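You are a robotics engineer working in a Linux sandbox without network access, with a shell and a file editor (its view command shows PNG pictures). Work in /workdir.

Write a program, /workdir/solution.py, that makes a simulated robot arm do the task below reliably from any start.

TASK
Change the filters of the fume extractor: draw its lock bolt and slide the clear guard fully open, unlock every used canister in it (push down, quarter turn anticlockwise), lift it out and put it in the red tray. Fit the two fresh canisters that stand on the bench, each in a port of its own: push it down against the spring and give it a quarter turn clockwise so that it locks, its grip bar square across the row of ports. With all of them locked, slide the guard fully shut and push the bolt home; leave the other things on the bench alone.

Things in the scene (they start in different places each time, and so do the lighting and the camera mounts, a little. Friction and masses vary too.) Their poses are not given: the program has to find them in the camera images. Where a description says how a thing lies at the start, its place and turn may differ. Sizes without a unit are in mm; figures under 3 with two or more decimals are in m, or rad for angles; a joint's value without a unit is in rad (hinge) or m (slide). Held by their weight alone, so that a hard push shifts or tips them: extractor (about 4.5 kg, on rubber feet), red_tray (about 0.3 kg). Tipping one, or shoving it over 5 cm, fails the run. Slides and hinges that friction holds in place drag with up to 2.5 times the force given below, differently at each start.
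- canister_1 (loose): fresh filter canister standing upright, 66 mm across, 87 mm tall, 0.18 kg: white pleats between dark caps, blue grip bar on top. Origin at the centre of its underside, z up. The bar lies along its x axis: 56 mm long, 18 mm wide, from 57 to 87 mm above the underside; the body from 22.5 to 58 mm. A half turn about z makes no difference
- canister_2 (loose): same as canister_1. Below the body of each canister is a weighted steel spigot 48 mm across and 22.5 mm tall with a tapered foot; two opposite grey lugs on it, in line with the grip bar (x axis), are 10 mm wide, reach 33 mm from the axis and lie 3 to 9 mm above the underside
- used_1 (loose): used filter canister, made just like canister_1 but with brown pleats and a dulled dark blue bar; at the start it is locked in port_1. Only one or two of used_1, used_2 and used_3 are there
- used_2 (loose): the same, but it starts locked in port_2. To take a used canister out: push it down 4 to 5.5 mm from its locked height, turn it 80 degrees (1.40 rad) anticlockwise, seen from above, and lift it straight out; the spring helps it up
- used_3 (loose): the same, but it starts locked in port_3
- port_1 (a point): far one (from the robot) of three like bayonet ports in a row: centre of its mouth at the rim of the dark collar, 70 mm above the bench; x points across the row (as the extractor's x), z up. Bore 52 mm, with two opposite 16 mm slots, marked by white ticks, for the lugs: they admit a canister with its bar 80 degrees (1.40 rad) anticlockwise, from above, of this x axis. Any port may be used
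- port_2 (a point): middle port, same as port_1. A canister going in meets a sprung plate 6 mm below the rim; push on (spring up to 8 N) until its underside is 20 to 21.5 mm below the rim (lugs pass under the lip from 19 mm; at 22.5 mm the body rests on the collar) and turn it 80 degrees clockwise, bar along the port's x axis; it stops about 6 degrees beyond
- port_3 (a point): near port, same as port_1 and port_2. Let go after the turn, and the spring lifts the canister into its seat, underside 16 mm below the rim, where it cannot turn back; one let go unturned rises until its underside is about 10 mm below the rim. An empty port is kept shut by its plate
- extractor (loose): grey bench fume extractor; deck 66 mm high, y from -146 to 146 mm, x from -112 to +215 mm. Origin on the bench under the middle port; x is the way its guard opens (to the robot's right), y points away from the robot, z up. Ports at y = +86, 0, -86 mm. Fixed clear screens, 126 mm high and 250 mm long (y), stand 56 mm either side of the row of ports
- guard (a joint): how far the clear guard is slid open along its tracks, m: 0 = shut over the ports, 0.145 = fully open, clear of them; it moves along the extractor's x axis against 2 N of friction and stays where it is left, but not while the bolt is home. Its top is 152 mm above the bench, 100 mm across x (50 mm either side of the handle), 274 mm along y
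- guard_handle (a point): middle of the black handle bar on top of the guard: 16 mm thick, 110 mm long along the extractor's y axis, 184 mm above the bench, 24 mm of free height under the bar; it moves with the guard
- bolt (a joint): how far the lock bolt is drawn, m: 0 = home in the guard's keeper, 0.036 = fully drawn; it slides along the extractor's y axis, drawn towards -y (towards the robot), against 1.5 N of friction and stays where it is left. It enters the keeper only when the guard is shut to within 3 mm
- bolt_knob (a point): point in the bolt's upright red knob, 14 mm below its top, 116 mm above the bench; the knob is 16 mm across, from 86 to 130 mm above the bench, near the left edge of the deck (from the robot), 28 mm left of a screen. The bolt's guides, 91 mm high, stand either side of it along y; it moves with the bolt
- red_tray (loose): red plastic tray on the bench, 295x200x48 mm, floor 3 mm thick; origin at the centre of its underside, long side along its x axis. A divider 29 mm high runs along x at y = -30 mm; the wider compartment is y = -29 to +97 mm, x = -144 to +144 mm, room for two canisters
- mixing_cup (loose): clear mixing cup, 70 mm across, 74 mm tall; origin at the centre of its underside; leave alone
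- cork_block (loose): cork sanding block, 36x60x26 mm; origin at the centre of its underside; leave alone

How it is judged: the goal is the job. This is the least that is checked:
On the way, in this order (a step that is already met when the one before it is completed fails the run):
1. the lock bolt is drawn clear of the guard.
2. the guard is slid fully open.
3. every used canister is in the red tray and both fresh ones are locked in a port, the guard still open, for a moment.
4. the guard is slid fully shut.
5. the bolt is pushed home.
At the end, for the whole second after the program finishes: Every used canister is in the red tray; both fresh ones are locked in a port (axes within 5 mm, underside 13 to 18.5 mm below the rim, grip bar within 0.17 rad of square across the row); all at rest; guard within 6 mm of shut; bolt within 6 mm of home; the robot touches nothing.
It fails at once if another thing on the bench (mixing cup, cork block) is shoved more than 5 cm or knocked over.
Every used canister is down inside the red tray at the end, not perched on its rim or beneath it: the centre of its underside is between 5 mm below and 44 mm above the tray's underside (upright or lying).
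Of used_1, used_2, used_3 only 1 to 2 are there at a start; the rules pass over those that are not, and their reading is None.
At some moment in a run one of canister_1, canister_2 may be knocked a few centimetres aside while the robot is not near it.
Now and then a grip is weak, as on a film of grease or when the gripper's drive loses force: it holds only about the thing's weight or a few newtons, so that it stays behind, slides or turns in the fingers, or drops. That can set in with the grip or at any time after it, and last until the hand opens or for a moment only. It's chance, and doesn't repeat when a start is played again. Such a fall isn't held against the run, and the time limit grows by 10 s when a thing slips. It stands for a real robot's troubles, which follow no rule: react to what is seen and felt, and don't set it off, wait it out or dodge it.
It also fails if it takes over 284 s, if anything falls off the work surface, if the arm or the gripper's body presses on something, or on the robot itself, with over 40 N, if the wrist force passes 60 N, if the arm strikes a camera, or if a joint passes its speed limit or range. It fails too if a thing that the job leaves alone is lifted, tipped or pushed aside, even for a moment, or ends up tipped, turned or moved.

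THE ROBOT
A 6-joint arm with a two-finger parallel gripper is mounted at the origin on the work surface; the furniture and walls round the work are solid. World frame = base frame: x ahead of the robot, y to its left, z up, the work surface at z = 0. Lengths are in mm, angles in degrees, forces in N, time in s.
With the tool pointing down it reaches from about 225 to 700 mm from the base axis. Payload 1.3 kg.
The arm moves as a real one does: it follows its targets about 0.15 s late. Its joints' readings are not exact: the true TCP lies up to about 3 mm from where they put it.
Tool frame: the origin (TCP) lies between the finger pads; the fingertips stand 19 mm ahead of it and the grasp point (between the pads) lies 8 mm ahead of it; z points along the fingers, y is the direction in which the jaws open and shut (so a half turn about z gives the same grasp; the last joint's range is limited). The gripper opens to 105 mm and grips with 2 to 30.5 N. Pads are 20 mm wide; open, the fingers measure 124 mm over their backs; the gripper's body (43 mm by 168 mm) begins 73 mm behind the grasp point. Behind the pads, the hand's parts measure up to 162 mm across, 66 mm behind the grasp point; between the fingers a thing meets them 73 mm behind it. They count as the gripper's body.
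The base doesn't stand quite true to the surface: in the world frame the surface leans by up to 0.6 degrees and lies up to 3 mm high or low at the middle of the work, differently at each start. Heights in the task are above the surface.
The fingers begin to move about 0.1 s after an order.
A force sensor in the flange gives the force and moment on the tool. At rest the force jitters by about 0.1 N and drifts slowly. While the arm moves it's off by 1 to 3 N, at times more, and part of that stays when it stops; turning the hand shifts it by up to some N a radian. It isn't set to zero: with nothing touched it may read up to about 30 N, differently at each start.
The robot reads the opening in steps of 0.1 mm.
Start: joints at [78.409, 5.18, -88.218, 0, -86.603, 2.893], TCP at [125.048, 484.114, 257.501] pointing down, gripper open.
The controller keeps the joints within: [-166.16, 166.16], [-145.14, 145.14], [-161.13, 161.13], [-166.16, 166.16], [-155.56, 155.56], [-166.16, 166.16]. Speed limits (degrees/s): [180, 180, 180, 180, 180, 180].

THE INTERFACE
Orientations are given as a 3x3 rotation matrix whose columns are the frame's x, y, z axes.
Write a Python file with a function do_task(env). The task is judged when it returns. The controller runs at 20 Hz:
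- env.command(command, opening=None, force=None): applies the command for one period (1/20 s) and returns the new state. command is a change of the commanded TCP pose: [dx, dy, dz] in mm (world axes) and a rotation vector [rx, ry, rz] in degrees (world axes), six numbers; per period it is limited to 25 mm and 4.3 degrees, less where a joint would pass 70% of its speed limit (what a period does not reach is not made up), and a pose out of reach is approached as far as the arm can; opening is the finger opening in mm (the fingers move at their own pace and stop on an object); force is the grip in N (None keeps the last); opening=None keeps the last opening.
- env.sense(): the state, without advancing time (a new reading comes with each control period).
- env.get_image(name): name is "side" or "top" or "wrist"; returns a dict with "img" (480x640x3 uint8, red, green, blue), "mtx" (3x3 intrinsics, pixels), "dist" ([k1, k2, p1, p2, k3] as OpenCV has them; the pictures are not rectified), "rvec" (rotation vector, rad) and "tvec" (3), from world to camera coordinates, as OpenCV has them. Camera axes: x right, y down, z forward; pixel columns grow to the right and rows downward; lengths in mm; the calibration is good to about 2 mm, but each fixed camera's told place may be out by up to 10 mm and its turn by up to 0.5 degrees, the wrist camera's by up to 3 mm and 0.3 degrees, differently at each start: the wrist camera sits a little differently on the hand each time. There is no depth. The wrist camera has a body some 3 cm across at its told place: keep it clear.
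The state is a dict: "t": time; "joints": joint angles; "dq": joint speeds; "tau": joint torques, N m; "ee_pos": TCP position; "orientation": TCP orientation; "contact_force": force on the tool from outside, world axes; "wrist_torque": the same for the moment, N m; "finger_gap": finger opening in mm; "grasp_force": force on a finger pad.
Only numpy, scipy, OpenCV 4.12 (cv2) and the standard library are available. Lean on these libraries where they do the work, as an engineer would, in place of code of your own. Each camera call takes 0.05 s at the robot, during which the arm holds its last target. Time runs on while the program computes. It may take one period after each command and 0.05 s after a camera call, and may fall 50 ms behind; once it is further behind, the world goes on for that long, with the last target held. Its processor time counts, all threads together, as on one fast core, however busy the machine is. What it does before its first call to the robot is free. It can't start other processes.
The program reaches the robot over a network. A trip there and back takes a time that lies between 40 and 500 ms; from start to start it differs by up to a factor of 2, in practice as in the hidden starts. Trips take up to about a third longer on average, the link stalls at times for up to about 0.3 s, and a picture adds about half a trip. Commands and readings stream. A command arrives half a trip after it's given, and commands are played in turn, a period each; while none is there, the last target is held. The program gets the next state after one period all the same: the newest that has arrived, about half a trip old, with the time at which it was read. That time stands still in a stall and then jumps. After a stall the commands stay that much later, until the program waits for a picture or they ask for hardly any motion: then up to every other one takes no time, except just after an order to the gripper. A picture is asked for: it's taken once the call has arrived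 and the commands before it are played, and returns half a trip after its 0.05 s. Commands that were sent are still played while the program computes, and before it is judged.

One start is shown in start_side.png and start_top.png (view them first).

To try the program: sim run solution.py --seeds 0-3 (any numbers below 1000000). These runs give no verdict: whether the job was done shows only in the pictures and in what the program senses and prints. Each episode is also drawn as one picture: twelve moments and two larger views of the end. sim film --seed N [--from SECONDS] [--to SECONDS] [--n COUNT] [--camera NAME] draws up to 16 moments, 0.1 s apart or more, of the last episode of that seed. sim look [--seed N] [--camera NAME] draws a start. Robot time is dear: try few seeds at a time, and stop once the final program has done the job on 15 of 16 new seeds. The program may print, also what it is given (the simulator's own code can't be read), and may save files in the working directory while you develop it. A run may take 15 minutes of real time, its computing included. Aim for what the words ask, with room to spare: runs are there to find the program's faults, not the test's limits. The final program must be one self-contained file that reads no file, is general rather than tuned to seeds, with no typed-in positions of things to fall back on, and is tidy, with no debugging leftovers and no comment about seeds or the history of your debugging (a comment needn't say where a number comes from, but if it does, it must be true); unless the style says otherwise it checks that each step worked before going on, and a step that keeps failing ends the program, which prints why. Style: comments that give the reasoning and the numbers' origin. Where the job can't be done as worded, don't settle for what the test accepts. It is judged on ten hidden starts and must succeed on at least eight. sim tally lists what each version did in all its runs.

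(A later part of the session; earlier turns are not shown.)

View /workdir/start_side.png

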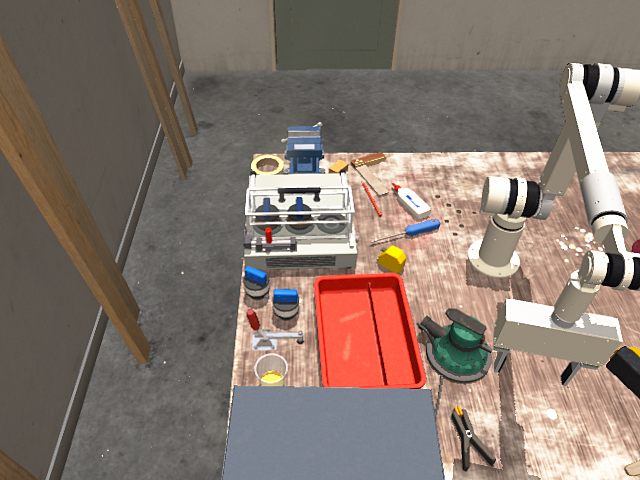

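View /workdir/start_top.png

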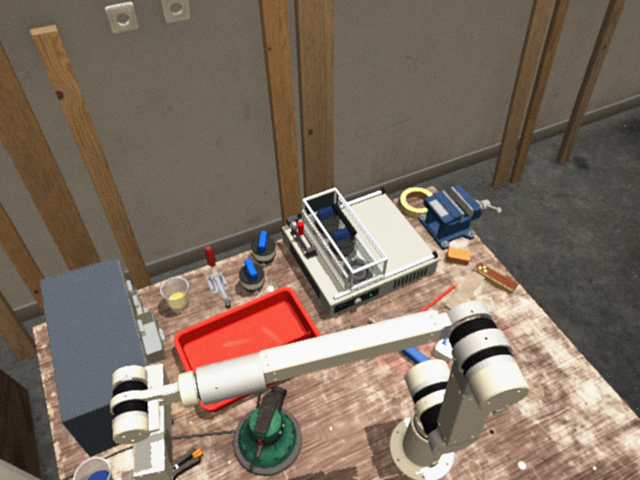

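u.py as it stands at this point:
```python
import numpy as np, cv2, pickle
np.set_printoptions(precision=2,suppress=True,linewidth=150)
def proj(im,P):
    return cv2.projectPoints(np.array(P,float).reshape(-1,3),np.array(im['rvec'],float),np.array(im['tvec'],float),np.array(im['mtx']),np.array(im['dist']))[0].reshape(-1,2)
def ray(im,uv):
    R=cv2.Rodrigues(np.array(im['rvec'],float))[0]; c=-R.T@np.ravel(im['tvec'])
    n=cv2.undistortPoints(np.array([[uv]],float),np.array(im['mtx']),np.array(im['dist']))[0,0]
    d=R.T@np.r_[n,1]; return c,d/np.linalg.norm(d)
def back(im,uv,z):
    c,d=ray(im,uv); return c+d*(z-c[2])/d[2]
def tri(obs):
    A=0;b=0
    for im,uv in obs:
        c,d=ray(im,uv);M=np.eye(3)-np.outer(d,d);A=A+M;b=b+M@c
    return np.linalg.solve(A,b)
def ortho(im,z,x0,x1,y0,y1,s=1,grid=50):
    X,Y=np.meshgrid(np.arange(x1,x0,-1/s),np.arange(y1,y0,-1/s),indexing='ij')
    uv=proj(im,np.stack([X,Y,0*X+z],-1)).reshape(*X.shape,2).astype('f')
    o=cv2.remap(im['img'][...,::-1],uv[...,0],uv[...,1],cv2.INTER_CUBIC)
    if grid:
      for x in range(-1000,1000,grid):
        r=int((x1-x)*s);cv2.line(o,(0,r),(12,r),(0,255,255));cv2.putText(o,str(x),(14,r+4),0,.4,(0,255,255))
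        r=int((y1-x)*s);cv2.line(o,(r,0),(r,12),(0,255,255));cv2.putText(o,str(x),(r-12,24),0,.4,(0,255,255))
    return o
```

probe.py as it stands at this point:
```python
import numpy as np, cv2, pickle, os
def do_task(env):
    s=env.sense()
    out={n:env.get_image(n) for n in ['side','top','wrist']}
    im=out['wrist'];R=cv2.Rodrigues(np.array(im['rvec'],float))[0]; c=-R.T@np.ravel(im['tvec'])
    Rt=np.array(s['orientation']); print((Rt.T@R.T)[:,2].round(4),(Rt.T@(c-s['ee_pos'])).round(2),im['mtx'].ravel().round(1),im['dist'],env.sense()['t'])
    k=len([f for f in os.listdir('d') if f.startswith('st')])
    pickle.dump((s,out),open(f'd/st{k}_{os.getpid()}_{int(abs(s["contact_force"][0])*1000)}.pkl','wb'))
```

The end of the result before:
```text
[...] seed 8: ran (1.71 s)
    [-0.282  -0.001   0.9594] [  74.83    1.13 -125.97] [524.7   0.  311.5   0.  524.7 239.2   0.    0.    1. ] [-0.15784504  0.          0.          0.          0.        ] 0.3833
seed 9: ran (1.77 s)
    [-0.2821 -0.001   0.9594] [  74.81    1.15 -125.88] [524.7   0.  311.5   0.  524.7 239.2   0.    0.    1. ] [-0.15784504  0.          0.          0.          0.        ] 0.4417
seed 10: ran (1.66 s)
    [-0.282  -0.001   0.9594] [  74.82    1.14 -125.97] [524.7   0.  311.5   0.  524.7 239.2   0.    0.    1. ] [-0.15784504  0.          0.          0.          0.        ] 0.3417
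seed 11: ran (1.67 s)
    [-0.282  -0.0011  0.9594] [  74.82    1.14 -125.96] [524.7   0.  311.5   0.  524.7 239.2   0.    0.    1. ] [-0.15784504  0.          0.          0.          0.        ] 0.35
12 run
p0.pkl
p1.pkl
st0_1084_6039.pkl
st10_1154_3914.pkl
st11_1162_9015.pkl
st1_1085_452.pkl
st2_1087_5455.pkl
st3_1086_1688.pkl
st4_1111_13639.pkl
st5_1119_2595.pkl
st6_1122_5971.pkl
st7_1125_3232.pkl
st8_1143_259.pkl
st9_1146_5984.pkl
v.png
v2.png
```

```bash
cd /workdir; python3 - <<'E'
from u import *
import glob
fs=sorted(glob.glob('d/st*'),key=lambda f:int(f[4:].split('_')[0]))
O=[pickle.load(open(f,'rb'))[1] for f in fs]
g=lambda L,n:np.vstack([np.hstack(L[i:i+n]) for i in range(0,len(L),n)])
cv2.imwrite('d/v.png',g([cv2.resize(o['wrist']['img'][...,::-1],None,fx=.6,fy=.6) for o in O],4))
cv2.imwrite('d/v2.png',g([ortho(o['top'],90,250,700,-330,350,.65,0) for o in O],3))
E
```

View /workdir/d/v.png

View /workdir/d/v2.png

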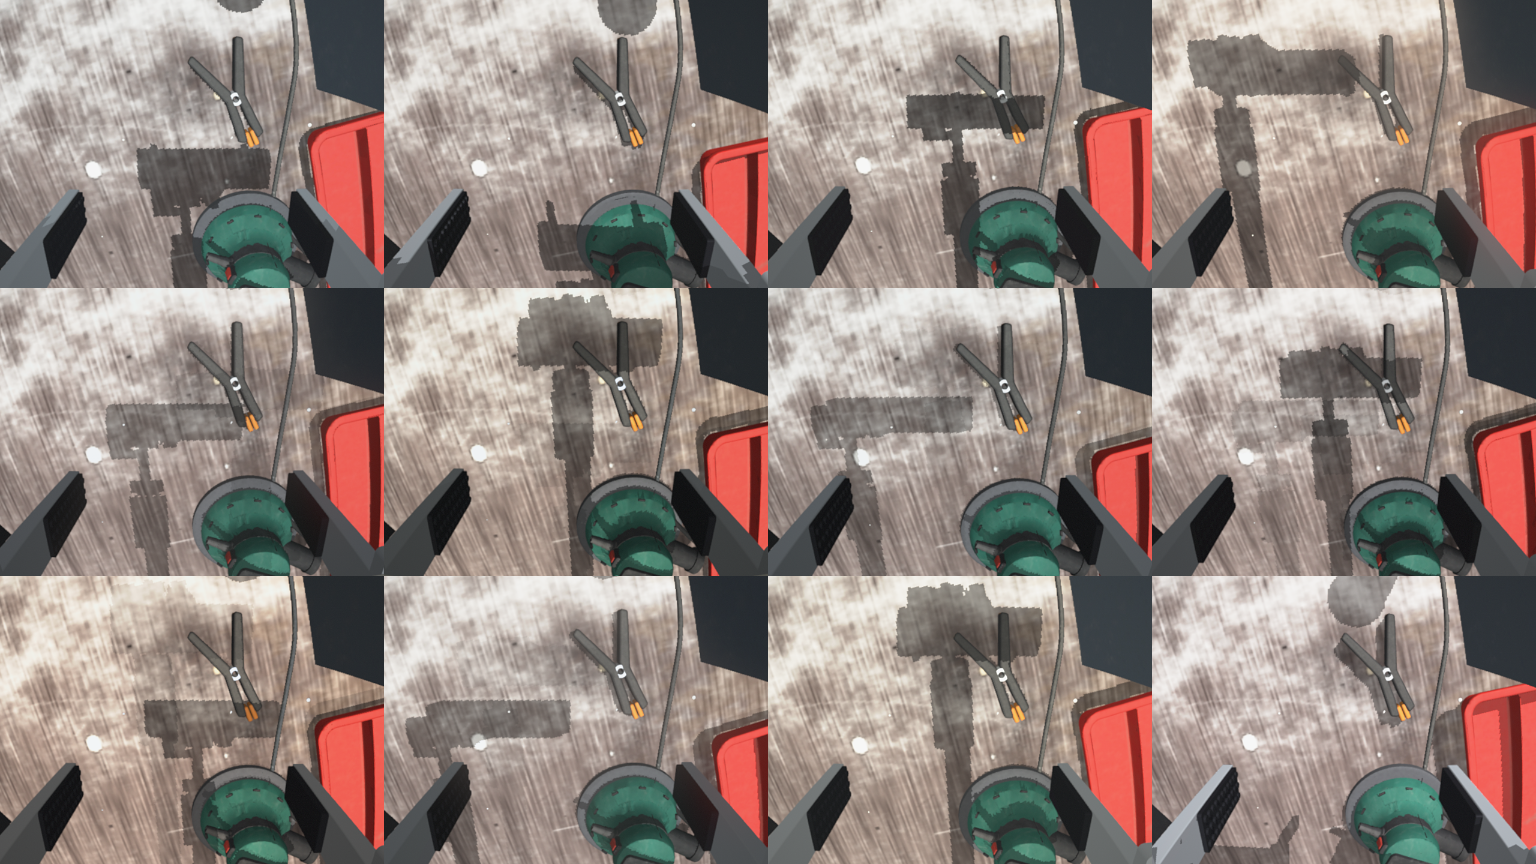

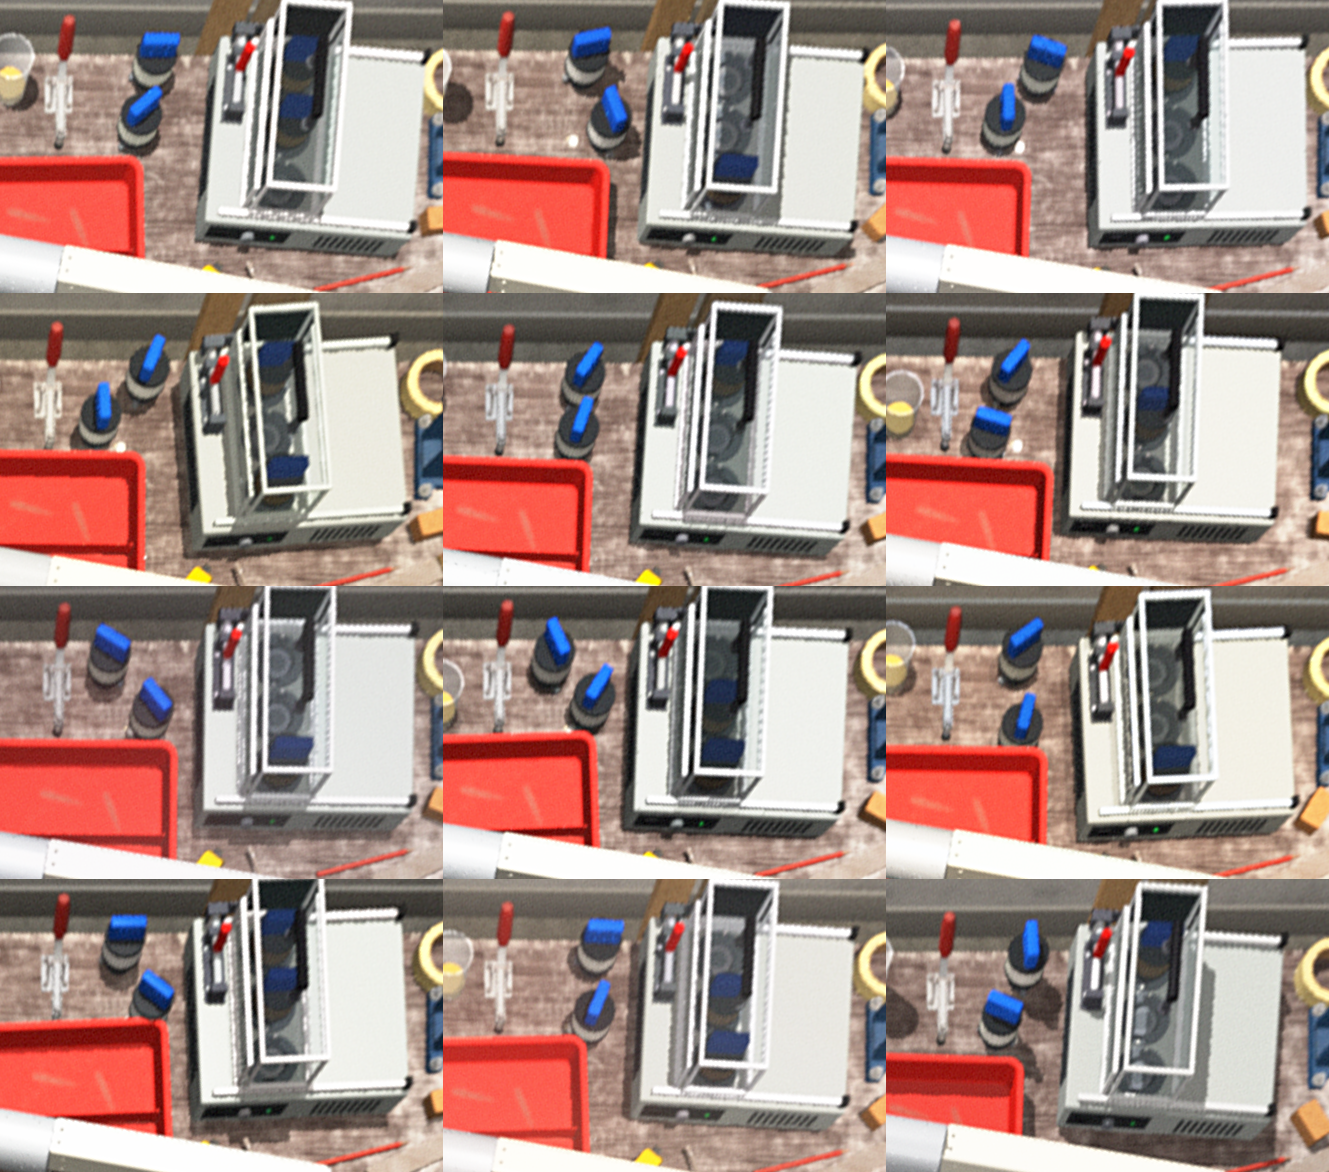

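```bash
cd /workdir; cat > probe.py <<'E'
import numpy as np, cv2, pickle, time
from scipy.spatial.transform import Rotation as Rot
np.set_printoptions(precision=2,suppress=True,linewidth=150)
def down(y): return Rot.from_euler('z',y,degrees=True)*Rot.from_euler('x',180,degrees=True)
def do_task(env):
    s=env.sense(); P=np.array(s['ee_pos']); R=Rot.from_matrix(s['orientation']); out=[]
    def go(p,y,v=250,log=0,w=70,wait=12):
        nonlocal P,R
        p=np.array(p,float); rv=(down(y)*R.inv()).as_rotvec(degrees=True)
        n=int(max(np.linalg.norm(p-P)/v,np.linalg.norm(rv)/w,.3)*1.5*20)
        u=np.linspace(0,1,n+1);u=np.diff(u*u*(3-2*u)); s0=env.sense(); f0=s0['contact_force'];m0=s0['wrist_torque']
        if log: print('move',p,y,'f0',f0)
        for i,k in enumerate(list(u)+[0]*wait):
            s=env.command(np.r_[(p-P)*k,rv*k])
            if log and i%log==0: print(' %.2f'%s['t'],s['ee_pos']-p,s['contact_force']-f0,s['wrist_torque']-m0,'%.1f %.1f'%(s['finger_gap'],s['grasp_force']))
        P=p;R=down(y)
    def grip(o,f=None,n=25,log=0):
        f0=env.sense()['contact_force']
        for i in range(n):
            s=env.command(np.zeros(6),o,f)
            if log and i%2==0: print('  g',s['finger_gap'],s['grasp_force'])
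        print('grip',s['finger_gap'],s['grasp_force'],s['contact_force']-f0)
    def snap(n='wrist'):
        im=env.get_image(n); out.append((env.sense(),im)); pickle.dump(out,open('d/p2.pkl','wb'))
    a=-3.95; ey=np.array([np.cos(np.radians(a)),np.sin(np.radians(a)),0]);ex=np.array([ey[1],-ey[0],0]);O=np.array([505.8,-91.8,0])
    E=lambda x,y,z:O+x*ex+y*ey+[0,0,z]
    go([300,300,300],20);go(E(-84,81,230),a-90);grip(40,20,log=1)
    go(E(-84,81,124),a-90,100);snap();grip(0,20,log=1);snap()
    go(E(-84,81-35,124),a-90,40,log=3);grip(40);go(E(-84,46,240),a-90)
    go(E(0,0,240),a);go(E(0,0,193),a,80);snap();grip(0,20)
    go(E(143,0,193),a,80,log=4);go(E(148,0,193),a,5,log=3);go(E(145,0,193),a,10);grip(40);go(E(145,0,250),a)
    go(E(0,-20,250),a);snap();go(E(0,0,250),a-90);snap();go(E(0,0,200),a-90);snap()
    go(E(0,0,140),a-90,80);snap();go(E(0,0,133.5),a-90,10,log=3);grip(0,30);snap()
    go(E(0,0,125),a-90,3,log=3);go(E(0,0,128),a-90,10,log=3)
    go(E(0,0,128),a-10,log=3,w=50);snap();go(E(0,0,165),a-10,25,log=3);snap();go(E(0,0,240),a-10,100,log=5);snap()
    go([420,220,240],0);go([420,220,85],0,100);grip(50);go([420,220,240],0);snap()
    go(E(0,-20,230),a-10);snap();go(E(0,-20,170),a-10);snap();go(E(0,0,190),a-90);snap()
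E
sim run probe.py --seeds 0; python3 - <<'E'
from u import *
o=pickle.load(open('d/p2.pkl','rb'))
ims=[i['img'][...,::-1] for s,i in o]; print(len(ims)); ims+=[0*ims[0]]*3
g=lambda L,n:np.vstack([np.hstack(L[i:i+n]) for i in range(0,len(L),n)])
cv2.imwrite('d/v.png',g(ims[:9],3))
cv2.imwrite('d/v2.png',g(ims[9:15],2))
E
```

View /workdir/d/v.png

View /workdir/d/v2.png

```text
seed 0: ran (68.79 s)
  peaks (forces smoothed over 0.04 s; joint_speed as a share of its limit): {'wrist_N': 12.72, 'joint_speed': 0.43}
  printed:
      g 105.10499999999999 0.0
      g 105.10499999999999 0.0
      g 92.61 0.0
      g 71.148 0.0
      g 48.657 0.0
      g 41.013 0.0
      g 40.131 0.0
      g 39.984 0.0
      g 39.984 0.0
      g 39.984 0.0
      g 39.984 0.0
      g 39.984 0.0
      g 39.984 0.0
    grip 39.984 0.0 [ 0.02  0.24 -0.26]
      g 39.984 0.0
      g 39.984 0.0
      g 25.872 0.0
      g 15.434999999999999 20.001170933246613
      g 15.434999999999999 20.000957250595093
      g 15.434999999999999 20.000963509082794
      g 15.434999999999999 20.000568330287933
      g 15.434999999999999 20.000731945037842
      g 15.434999999999999 20.000815093517303
      g 15.434999999999999 20.000575482845306
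      g 15.434999999999999 20.000343918800354
      g 15.434999999999999 20.00077396631241
      g 15.434999999999999 20.000410974025726
    grip 15.434999999999999 20.000410974025726 [ 1.74 -0.49  0.89]
    move [557.48 -11.17 124.  ] -93.95 f0 [  5.7   -5.08 -18.49]
     10.28 [35.2  -2.51  0.43] [ 0.29  0.35 -0.04] [ 0.   -0.   -0.01] 15.4 20.0
     10.43 [35.2  -2.51  0.44] [ 0.23 -0.15  0.02] [ 0.01 -0.03 -0.  ] 15.4 20.0
     10.58 [34.77 -2.47  0.3 ] [1.73 1.24 5.64] [ 0.23 -0.29 -0.  ] 15.4 20.0
     10.73 [31.72 -2.26  0.33] [2.05 1.38 5.1 ] [ 0.27 -0.32  0.  ] 15.4 20.0
     10.88 [26.94 -1.9   0.35] [2.   1.78 5.67] [ 0.29 -0.31  0.  ] 15.4 20.0
     11.03 [21.27 -1.49  0.36] [2.21 1.45 4.98] [ 0.29 -0.32 -0.01] 15.4 20.0
     11.18 [15.35 -1.07  0.39] [1.91 1.83 4.47] [ 0.29 -0.31 -0.  ] 15.4 20.0
     11.33 [ 9.85 -0.66  0.45] [1.57 1.68 4.73] [ 0.29 -0.29 -0.01] 15.4 20.0
     11.48 [ 5.37 -0.34  0.45] [1.93 1.99 4.42] [ 0.3 -0.3 -0. ] 15.4 20.0
     11.63 [ 2.57 -0.12  0.48] [1.71 1.7  5.47] [ 0.3 -0.3 -0. ] 15.4 20.0
     11.78 [ 1.74 -0.07  0.49] [2.5  1.85 5.  ] [ 0.3  -0.3   0.01] 15.4 20.0
     11.93 [ 1.65 -0.06  0.48] [2.26 1.87 5.02] [ 0.29 -0.3   0.  ] 15.4 20.0
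     12.08 [ 1.65 -0.06  0.49] [2.1  1.79 5.16] [ 0.31 -0.29  0.  ] 15.4 20.0
    grip 39.984 0.0 [-3.08 -1.6  -5.87]
    grip 15.434999999999999 19.996637105941772 [ 0.64  2.6  -0.09]
    move [ 495.95 -234.46  193.  ] -3.95 f0 [ 13.25   5.84 -19.24]
     20.04 [  9.9  142.78   0.31] [-0.3  -0.04  0.26] [-0.    0.01  0.01] 15.4 20.0
     20.24 [  9.89 142.77   0.31] [-0.25  0.15  0.21] [ 0.   -0.01 -0.01] 15.4 20.0
     20.44 [  9.61 139.44   0.26] [1.75 0.56 3.09] [ 0.03 -0.29 -0.02] 15.4 20.0
     20.64 [  9.04 131.77   0.18] [0.56 0.18 3.83] [ 0.06 -0.08  0.  ] 15.4 20.0
     20.84 [  8.25 121.02   0.1 ] [-0.06  0.43  4.16] [ 0.07 -0.05 -0.  ] 15.4 20.0
     21.04 [  7.29 107.99   0.06] [-0.82  0.65  3.81] [0.09 0.01 0.02] 15.4 20.0
     21.24 [ 6.17 93.24 -0.05] [-0.53  0.76  3.82] [0.1  0.08 0.01] 15.4 20.0
     21.44 [ 5.   77.48 -0.14] [-1.69  1.37  3.28] [0.12 0.17 0.02] 15.4 20.0
     21.64 [ 3.8  61.42 -0.26] [-1.85  1.6   2.32] [0.12 0.26 0.01] 15.4 20.0
     21.84 [ 2.64 45.83 -0.35] [-2.12  1.25  2.64] [0.13 0.38 0.  ] 15.4 20.0
     22.04 [ 1.56 31.41 -0.45] [-3.42  1.1   1.96] [0.12 0.49 0.01] 15.4 20.0
     22.24 [ 0.65 18.92 -0.53] [-4.46  1.18  1.17] [0.12 0.64 0.01] 15.4 20.0
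     22.44 [-0.09  9.09 -0.59] [-4.59  1.22  0.42] [0.11 0.75 0.03] 15.4 20.0
     22.64 [-0.57  2.56 -0.62] [-5.    0.53  0.37] [0.07 0.75 0.02] 15.4 20.0
     22.84 [-0.77  0.02 -0.65] [-4.39  0.84  0.37] [0.06 0.74 0.02] 15.4 20.0
     23.04 [-0.79 -0.2  -0.64] [-4.28  1.03  0.45] [0.08 0.74 0.02] 15.4 20.0
     23.24 [-0.78 -0.2  -0.64] [-4.65  0.59  0.47] [0.07 0.74 0.02] 15.4 20.0
    move [ 495.6  -239.45  193.  ] -3.95 f0 [  8.6    6.43 -18.77]
     23.29 [-0.44  4.79 -0.66] [ 0.23  0.47 -0.03] [-0.  0.  0.] 15.4 20.0
     23.44 [-0.44  4.79 -0.65] [-0.05  0.55 -0.21] [-0.01  0.   -0.01] 15.4 20.0
     23.59 [-0.45  4.72 -0.64] [ 0.82  0.16 -0.32] [-0.01 -0.07  0.01] 15.4 20.0
     23.74 [-0.47  4.36 -0.65] [-0.26  0.19 -0.48] [ 0.01  0.07 -0.  ] 15.4 20.0
     23.89 [-0.52  3.79 -0.67] [-0.29  0.17 -0.68] [ 0.01  0.07 -0.01] 15.4 20.0
     24.04 [-0.53  3.59 -0.66] [-0.42  2.31 -0.29] [ 0.35  0.05 -0.02] 15.4 20.0
     24.19 [-0.52  3.55 -0.67] [-0.58  3.85  0.2 ] [ 0.63  0.1  -0.03] 15.4 20.0
     24.34 [-0.51  3.51 -0.7 ] [-0.86  4.82  0.74] [ 0.87  0.14 -0.04] 15.4 20.0
     24.49 [-0.49  3.47 -0.69] [-0.99  6.48  1.19] [ 1.08  0.21 -0.05] 15.4 20.0
     24.64 [-0.5   3.44 -0.72] [-1.48  7.49  1.37] [ 1.24  0.26 -0.06] 15.4 20.0
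     24.79 [-0.49  3.43 -0.72] [-1.8   7.93  1.76] [ 1.34  0.3  -0.05] 15.4 20.0
     24.94 [-0.47  3.43 -0.7 ] [-1.7   8.29  1.58] [ 1.36  0.31 -0.06] 15.4 20.0
     25.09 [-0.48  3.42 -0.7 ] [-1.89  8.41  1.6 ] [ 1.38  0.3  -0.06] 15.4 20.0
     25.24 [-0.48  3.45 -0.73] [-1.92  8.26  2.04] [ 1.38  0.31 -0.06] 15.4 20.0
    grip 39.984 0.0 [  6.4  -10.31  -2.99]
    move [505.8 -91.8 133.5] -93.95 f0 [  4.24  -4.92 -19.  ]
     36.16 [ 0.06 -0.03  6.91] [-0.   -0.03  0.05] [-0.01 -0.    0.01] 40.0 0.0
     36.31 [ 0.03 -0.02  6.89] [ 0.11 -0.16  0.25] [-0.01  0.01  0.01] 40.0 0.0
     36.46 [ 0.06 -0.03  6.3 ] [ 0.03 -0.12  0.18] [-0.01  0.01  0.01] 40.0 0.0
     36.61 [ 0.01 -0.04  5.15] [ 0.02  0.21 -0.17] [0.   0.   0.01] 40.0 0.0
     36.76 [ 0.   -0.02  3.76] [0.04 0.21 0.08] [-0.01  0.02 -0.  ] 40.0 0.0
     36.91 [ 0.01 -0.02  2.31] [ 0.62  0.25 -0.14] [ 0. -0.  0.] 40.0 0.0
     37.06 [-0.   -0.02  1.11] [ 0.53  0.34 -0.27] [ 0. -0.  0.] 40.0 0.0
     37.21 [ 0.01 -0.02  0.45] [ 0.52 -0.02 -0.14] [-0.01  0.   -0.  ] 40.0 0.0
     37.36 [ 0.03 -0.03  0.35] [ 0.43  0.09 -0.02] [-0.01 -0.01  0.01] 40.0 0.0
     37.51 [ 0.04 -0.03  0.34] [ 0.3   0.05 -0.06] [-0. -0. -0.] 40.0 0.0
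     37.66 [ 0.03 -0.02  0.33] [ 0.35 -0.28  0.08] [-0.01  0.   -0.01] 40.0 0.0
    grip 17.787 29.89056408405304 [0.66 0.01 0.49]
    move [505.8 -91.8 125. ] -93.95 f0 [  5.31  -4.88 -18.58]
     39.09 [ 0.25 -0.05  8.94] [-0.07 -0.06  0.3 ] [0.02 0.01 0.  ] 17.8 29.9
     39.24 [ 0.24 -0.06  8.93] [ 0.09 -0.25  0.51] [0.01 0.02 0.01] 17.8 29.9
     39.39 [ 0.25 -0.05  8.93] [-0.16  0.16  0.21] [ 0.02  0.01 -0.  ] 17.8 29.9
     39.54 [ 0.25 -0.06  8.94] [-0.2  -0.47  0.38] [ 0.02  0.01 -0.01] 17.8 29.9
     39.69 [ 0.24 -0.06  8.93] [-0.03 -0.31  0.09] [ 0.02  0.01 -0.01] 17.8 29.9
     39.84 [ 0.24 -0.06  8.92] [-0.05 -0.04  0.22] [0.02 0.   0.01] 17.8 29.9
     39.99 [ 0.27 -0.06  8.89] [-0.26 -0.21  2.12] [0.05 0.13 0.01] 17.8 29.9
     40.14 [ 0.25 -0.06  8.58] [-0.11 -0.25  2.44] [ 0.03  0.04 -0.  ] 17.8 29.9
     40.29 [ 0.26 -0.05  8.04] [-0.31  0.25  2.56] [0.03 0.01 0.  ] 17.8 29.9
     40.44 [ 0.24 -0.07  7.55] [-0.11 -0.15  2.89] [ 0.05 -0.01  0.01] 17.8 29.9
     40.59 [ 0.24 -0.03  7.12] [0.07 0.1  3.05] [ 0.03 -0.04  0.01] 17.8 29.9
     40.74 [ 0.23 -0.04  6.67] [0.14 0.03 3.51] [ 0.01 -0.04 -0.  ] 17.8 29.9
     40.89 [ 0.22 -0.03  6.24] [-0.01  0.55  3.66] [ 0.01 -0.06  0.01] 17.8 29.9
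     41.04 [ 0.21 -0.03  5.79] [-0.05  0.51  4.07] [ 0.01 -0.07  0.01] 17.8 29.9
     41.19 [ 0.21 -0.03  5.35] [0.32 0.03 3.84] [ 0.01 -0.08  0.  ] 17.8 29.9
     41.34 [ 0.21 -0.04  4.9 ] [0.41 0.19 4.01] [ 0.02 -0.11  0.  ] 17.8 29.9
     41.49 [ 0.22 -0.02  4.45] [0.48 0.1  4.04] [ 0.02 -0.11  0.02] 17.8 29.9
     41.64 [ 0.22 -0.02  4.01] [0.39 0.14 4.67] [ 0.02 -0.1   0.01] 17.8 29.9
     41.79 [ 0.21 -0.01  3.57] [0.21 0.29 4.68] [ 0.02 -0.11  0.01] 17.8 29.9
     41.94 [ 0.21 -0.03  3.21] [ 0.53 -0.1   4.72] [ 0.02 -0.08  0.01] 17.8 29.9
     42.09 [ 0.24 -0.02  2.86] [0.47 0.16 4.62] [ 0.02 -0.07  0.  ] 17.8 29.9
     42.24 [ 0.26 -0.02  2.6 ] [0.31 0.29 5.33] [0.04 0.01 0.01] 17.8 29.9
     42.39 [ 0.28 -0.04  2.57] [-0.39  0.44  6.35] [0.07 0.17 0.  ] 17.8 29.9
     42.54 [ 0.3  -0.03  2.53] [-0.86  0.63  7.49] [0.1  0.29 0.01] 17.8 29.9
     42.69 [ 0.33 -0.04  2.51] [-1.3   0.7   8.34] [ 0.12  0.39 -0.01] 17.8 29.9
     42.84 [ 0.34 -0.03  2.49] [-1.65  0.76  9.04] [ 0.15  0.5  -0.01] 17.8 29.9
     42.99 [ 0.36 -0.03  2.48] [-1.89  0.98  9.44] [ 0.16  0.56 -0.03] 17.8 29.9
     43.14 [ 0.37 -0.04  2.48] [-2.13  1.2  10.01] [ 0.17  0.63 -0.03] 17.8 29.9
     43.29 [ 0.38 -0.04  2.49] [-2.35  0.8  10.22] [ 0.19  0.68 -0.01] 17.8 29.9
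     43.44 [ 0.38 -0.04  2.48] [-2.32  0.89 10.18] [ 0.19  0.69 -0.01] 17.8 29.9
     43.59 [ 0.38 -0.03  2.47] [-2.59  1.1  10.09] [ 0.19  0.69 -0.03] 17.8 29.9
     43.74 [ 0.39 -0.04  2.48] [-2.46  0.81 10.35] [ 0.19  0.7  -0.03] 17.8 29.9
     43.88 [ 0.38 -0.04  2.48] [-2.36  0.73 10.33] [ 0.19  0.69 -0.03] 17.8 29.9
    move [505.8 -91.8 128. ] -93.95 f0 [ 2.95 -4.16 -8.25]
     43.88 [ 0.38 -0.04 -0.52] [0. 0. 0.] [0. 0. 0.] 17.8 29.9
     44.09 [ 0.38 -0.04 -0.53] [-0.03  0.31 -0.11] [ 0.   -0.    0.01] 17.8 29.9
     44.24 [ 0.38 -0.03 -0.52] [-0.2   0.03  0.3 ] [-0.01  0.01  0.01] 17.8 29.9
     44.39 [ 0.33 -0.03 -0.5 ] [ 1.44 -0.14 -1.24] [-0.06 -0.34  0.01] 17.8 29.9
     44.54 [ 0.27 -0.03 -0.47] [ 2.78 -0.52 -2.02] [-0.12 -0.68  0.02] 17.8 29.9
     44.69 [ 0.22 -0.01 -0.58] [ 3.48 -0.43 -4.26] [-0.14 -0.94  0.04] 17.8 30.0
     44.84 [ 0.21 -0.01 -0.59] [ 3.32 -0.32 -4.23] [-0.14 -0.94  0.03] 17.8 30.0
    move [505.8 -91.8 128. ] -13.95 f0 [  6.32  -4.57 -12.29]
     44.99 [ 0.22  0.   -0.58] [-0.05 -0.12 -0.18] [ 0.01 -0.    0.  ] 17.8 30.0
     45.14 [ 0.22 -0.01 -0.57] [-0.14 -0.15 -0.1 ] [-0.01  0.    0.  ] 17.8 30.0
     45.29 [ 0.07  0.08 -0.62] [-1.27  0.84  0.47] [ 0.09  0.24 -0.04] 17.8 30.0
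     45.44 [-0.19  0.15 -0.64] [-1.77  0.31  0.77] [ 0.1   0.42 -0.06] 17.8 30.0
     45.59 [-0.28  0.15 -0.65] [-1.53  0.1   1.24] [-0.    0.48 -0.05] 17.8 30.0
     45.74 [-0.28  0.14 -0.66] [-1.08  0.32  1.14] [-0.03  0.45 -0.05] 17.8 30.0
     45.89 [-0.27  0.14 -0.66] [-0.23  0.04  0.89] [-0.05  0.42 -0.07] 17.8 30.0
     46.04 [-0.26  0.13 -0.64] [1.33 0.29 0.79] [-0.08  0.35 -0.06] 17.8 30.0
     46.19 [-0.26  0.12 -0.65] [1.48 0.57 0.65] [-0.11  0.31 -0.07] 17.8 30.0
     46.34 [-0.2   0.25 -0.63] [ 3.3   2.8  -0.25] [ 0.1   0.04 -0.08] 17.8 30.0
     46.49 [-0.17  0.39 -0.62] [4.42 4.16 0.17] [ 0.09  0.04 -0.08] 17.8 30.0
     46.64 [-0.17  0.39 -0.63] [5.57 4.16 0.64] [ 0.14 -0.08 -0.11] 17.8 30.0
     46.79 [-0.05  0.79 -0.61] [7.17 6.03 0.84] [ 0.25 -0.36 -0.12] 17.8 30.0
     46.94 [ 0.    0.9  -0.61] [7.29 6.91 0.17] [ 0.3  -0.34 -0.1 ] 17.8 30.0
     47.09 [-0.04  0.9  -0.64] [6.4  7.59 1.73] [ 0.24 -0.18 -0.11] 17.8 30.0
     47.24 [-0.03  0.9  -0.63] [6.91 7.67 0.52] [ 0.25 -0.22 -0.14] 17.8 30.0
     47.39 [ 0.03  1.01 -0.61] [7.69 8.6  1.1 ] [ 0.41 -0.39 -0.13] 17.8 30.0
     47.54 [ 0.05  1.08 -0.6 ] [7.95 8.98 0.68] [ 0.45 -0.4  -0.13] 17.8 30.0
     47.69 [ 0.06  1.11 -0.6 ] [8.05 8.6  0.73] [ 0.37 -0.41 -0.15] 17.8 30.0
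     47.84 [ 0.05  1.11 -0.6 ] [7.91 8.84 0.76] [ 0.37 -0.41 -0.15] 17.8 30.0
    move [505.8 -91.8 165. ] -13.95 f0 [ 14.03   4.19 -11.3 ]
     48.17 [  0.05   1.12 -37.61] [-0.03 -0.22 -0.18] [ 0.01 -0.   -0.  ] 17.8 30.0
     48.32 [  0.05   1.11 -37.61] [-0.08 -0.26 -0.39] [ 0.01 -0.01  0.02] 17.8 30.0
     48.47 [  0.05   1.11 -37.6 ] [ 0.23 -0.06 -0.25] [0.01 0.01 0.01] 17.8 30.0
     48.62 [ -0.02   1.12 -37.58] [ 2.22 -0.64 -1.51] [-0.02 -0.4   0.05] 17.8 30.0
     48.77 [ -0.12   1.15 -36.82] [ 3.79 -0.38 -3.77] [-0.01 -0.81  0.07] 17.8 30.0
     48.92 [ -0.11   1.16 -35.07] [ 4.43 -0.33 -5.05] [-0.03 -0.94  0.07] 17.8 30.0
     49.07 [ -0.17   1.16 -32.41] [ 5.38 -0.98 -5.7 ] [-0.11 -1.1   0.07] 17.8 30.0
     49.22 [ -0.24   1.16 -29.52] [ 5.26 -0.78 -7.62] [-0.2  -1.27  0.07] 17.8 30.0
     49.37 [ -0.45   1.18 -26.5 ] [ 6.15 -1.13 -8.81] [-0.24 -1.31  0.07] 17.8 30.0
     49.52 [ -0.96   1.25 -23.64] [  5.68  -1.66 -10.21] [-0.22 -1.26  0.06] 17.8 30.0
     49.67 [ -1.56   1.32 -20.83] [  5.75  -1.63 -11.64] [-0.25 -1.28  0.08] 17.8 30.0
     49.82 [ -2.6    1.46 -17.45] [ 2.44 -1.43 -9.11] [-0.19 -0.5   0.08] 17.8 30.0
     49.97 [ -3.89   1.47 -13.09] [ -1.55  -2.02 -10.6 ] [-0.37  0.38  0.1 ] 17.8 30.0
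     50.12 [-1.81  1.02 -6.63] [ -0.85  -1.88 -10.03] [-0.37  0.37  0.1 ] 17.8 30.0
     50.27 [-0.61  0.77 -2.43] [ -1.44  -2.06 -10.01] [-0.36  0.39  0.1 ] 17.8 30.0
     50.42 [-0.2   0.69 -0.58] [ -1.5   -1.93 -10.49] [-0.36  0.4   0.09] 17.8 30.0
     50.57 [-0.08  0.38  0.03] [ -1.34  -1.78 -10.26] [-0.36  0.39  0.1 ] 17.8 30.0
     50.72 [-0.06  0.12  0.18] [ -1.49  -1.84 -10.55] [-0.37  0.39  0.09] 17.8 30.0
     50.73 [-0.05  0.12  0.18] [ -1.68  -1.91 -10.13] [-0.36  0.39  0.1 ] 17.8 30.0
    move [505.8 -91.8 240. ] -13.95 f0 [ 12.73   2.29 -21.51]
     51.12 [  0.   -0.  -74.7] [ 0.01 -0.34 -0.26] [ 0.   -0.02  0.01] 17.8 30.0
     51.38 [ -0.23   0.04 -72.47] [ 0.42  0.03 -0.3 ] [-0.   -0.03  0.  ] 17.8 30.0
     51.62 [  0.03   0.01 -56.34] [-0.02 -0.21  0.27] [ 0.01 -0.02  0.01] 17.8 30.0
     51.88 [  0.21  -0.03 -31.99] [-0.71 -0.08  0.02] [ 0.01 -0.01 -0.  ] 17.8 30.0
     52.12 [ 0.24 -0.02 -9.93] [-0.39 -0.06  0.17] [-0.01 -0.01 -0.  ] 17.8 30.0
     52.38 [ 0.13 -0.   -0.28] [ 0.09 -0.47 -0.14] [-0.01 -0.01  0.  ] 17.8 30.0
     52.62 [-0.1   0.01  0.08] [-0.16 -0.35 -0.19] [-0.02 -0.01  0.01] 17.8 30.0
    grip 49.98 0.0 [0.04 0.21 1.89]
seed 0 drawn, picture: /workdir/pics/film_15_0.png
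1 run
15
```

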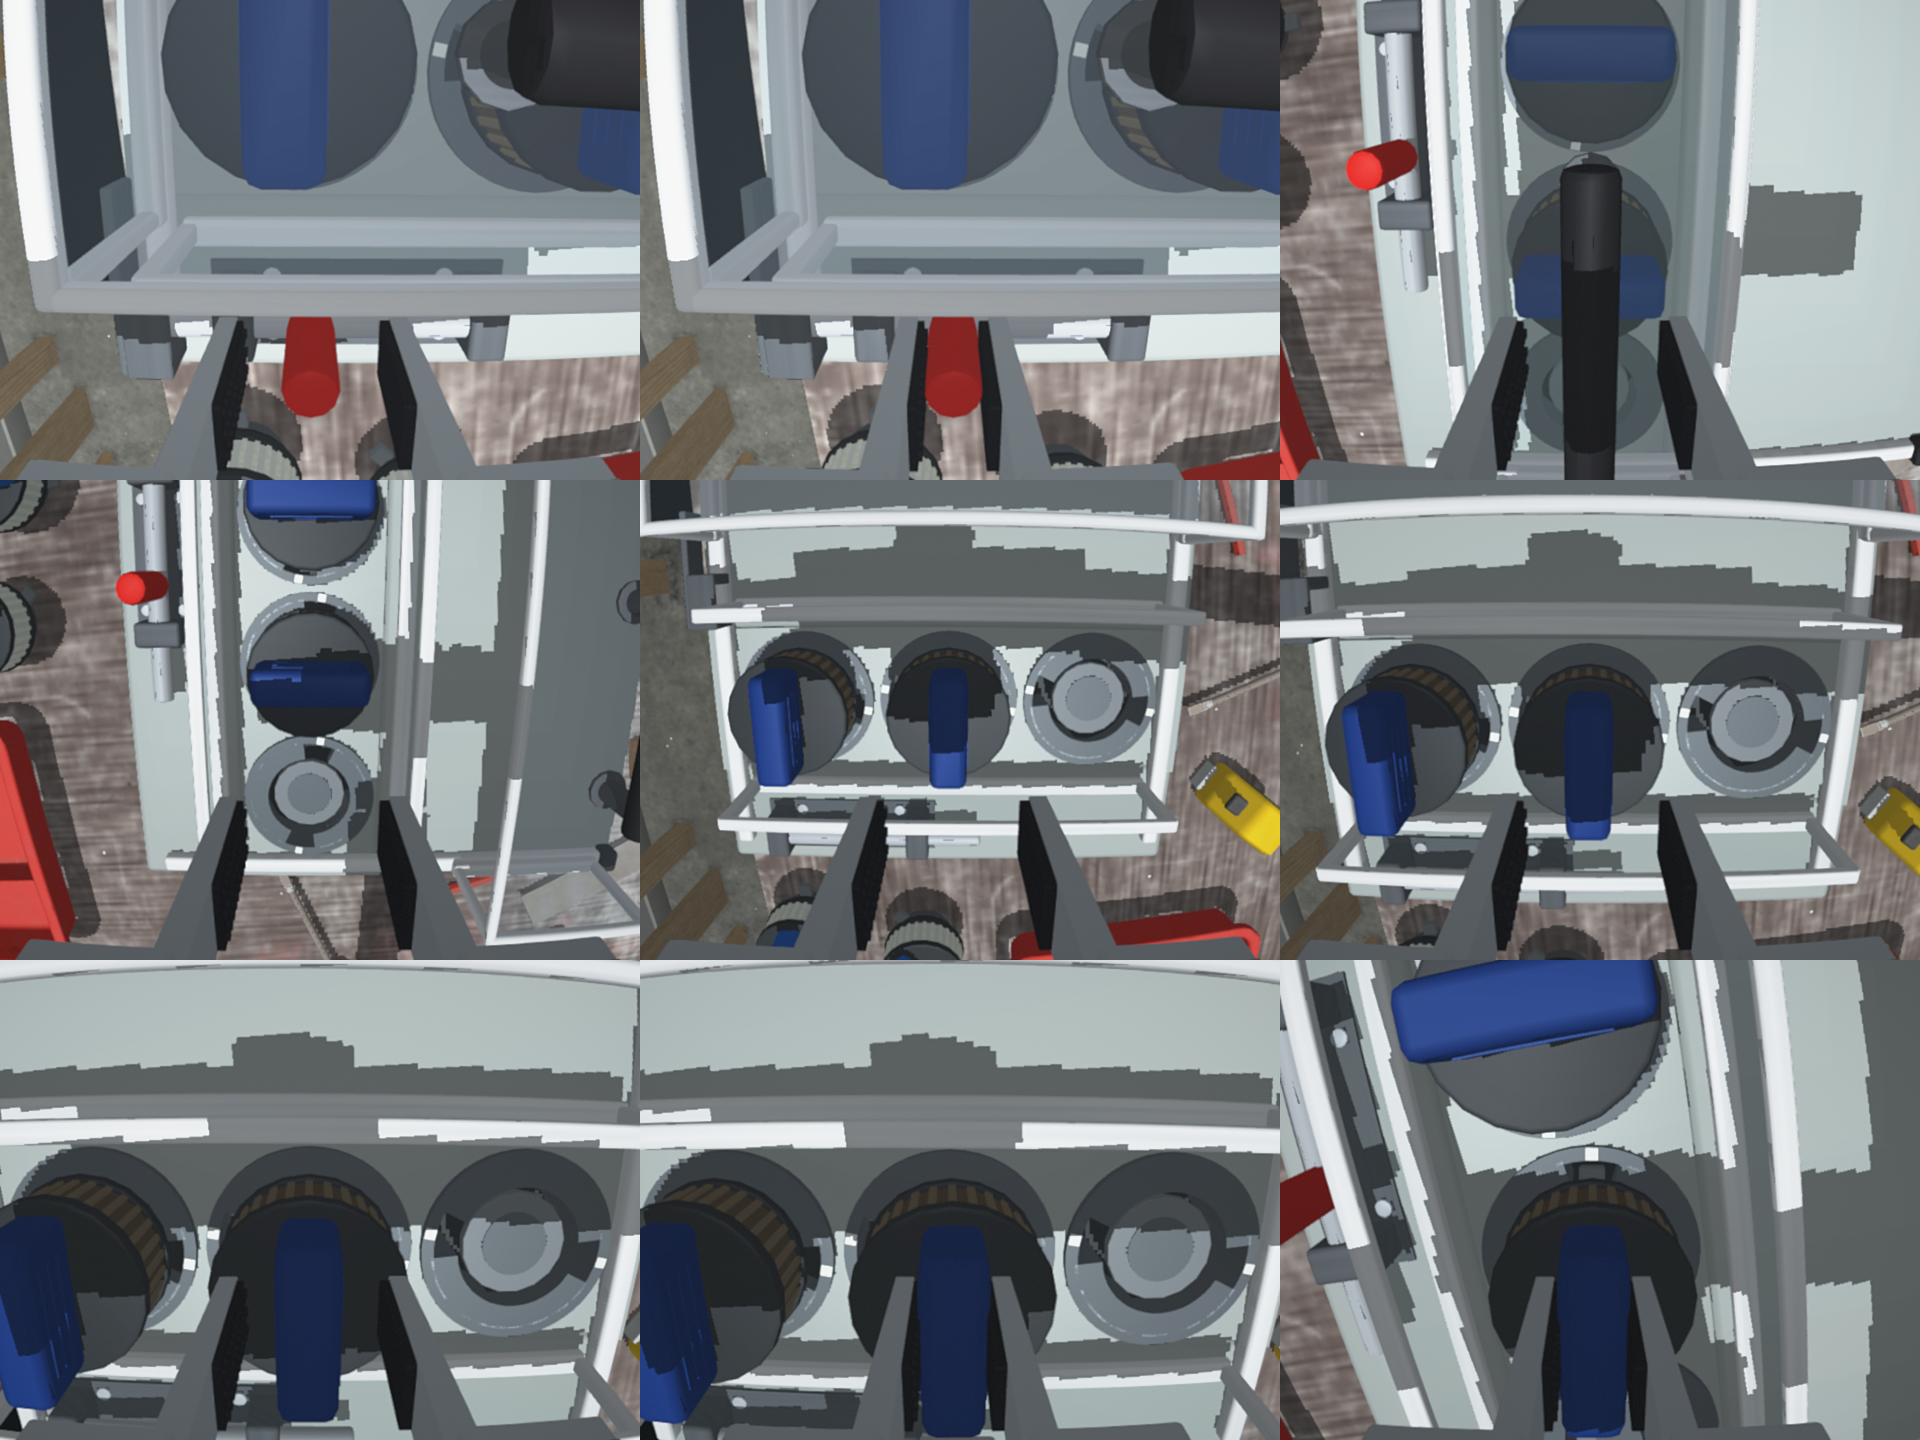

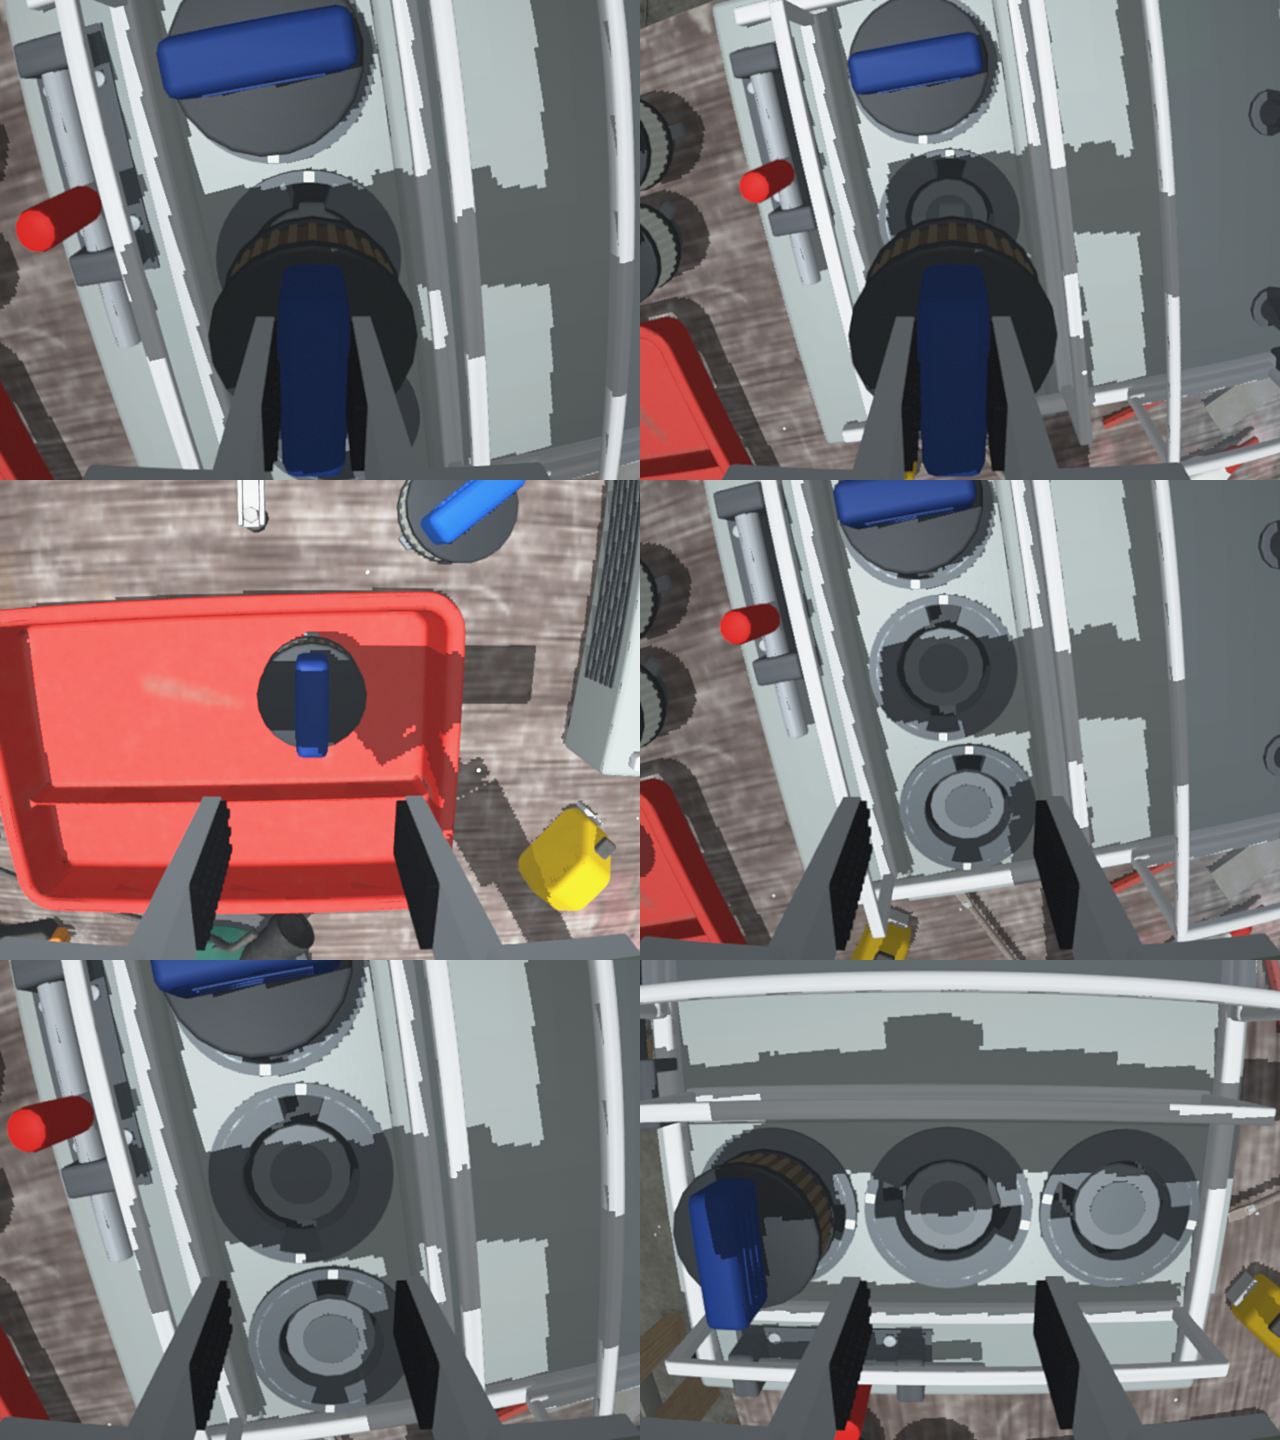

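```bash
cd /workdir; python3 - <<'E'
from u import *
o=pickle.load(open('d/p2.pkl','rb'));ims=[i for s,i in o]
o1=pickle.load(open('d/p1.pkl','rb'));im1=[i for s,i in o1]
a=ortho(ims[13],70,380,560,-150,-30,4,10);b=ortho(ims[14],70,380,560,-150,-30,4,10)
c=cv2.resize(im1[11]['img'][30:430,170:370,::-1],None,fx=1.8,fy=1.8,interpolation=cv2.INTER_CUBIC)
d=cv2.resize(im1[9]['img'][130:310,300:450,::-1],None,fx=4,fy=4,interpolation=cv2.INTER_CUBIC)
cv2.imwrite('d/v.png',np.hstack([a,b,c,d]))
for k,pts in [(4,[(140,270),(135,215),(310,210),(310,290)]),(11,[(312,185),(312,230),(470,25)]),(9,[(260,50),(312,350)])]:
    for x,y in pts: print(k,ims[k]['img'][y,x])
for x,y in [(316,137),(290,330),(260,370),(297,325)]: print(im1[11]['img'][y,x])
E
```

View /workdir/d/v.png

```text
4 [ 50  78 148]
4 [25 37 71]
4 [26 39 73]
4 [ 53  80 154]
11 [ 58  93 183]
11 [35 53 99]
11 [ 64 150 246]
9 [ 54  80 150]
9 [23 35 67]
[ 76 161 246]
[ 36  75 144]
[ 63 149 245]
[ 36  75 142]
```

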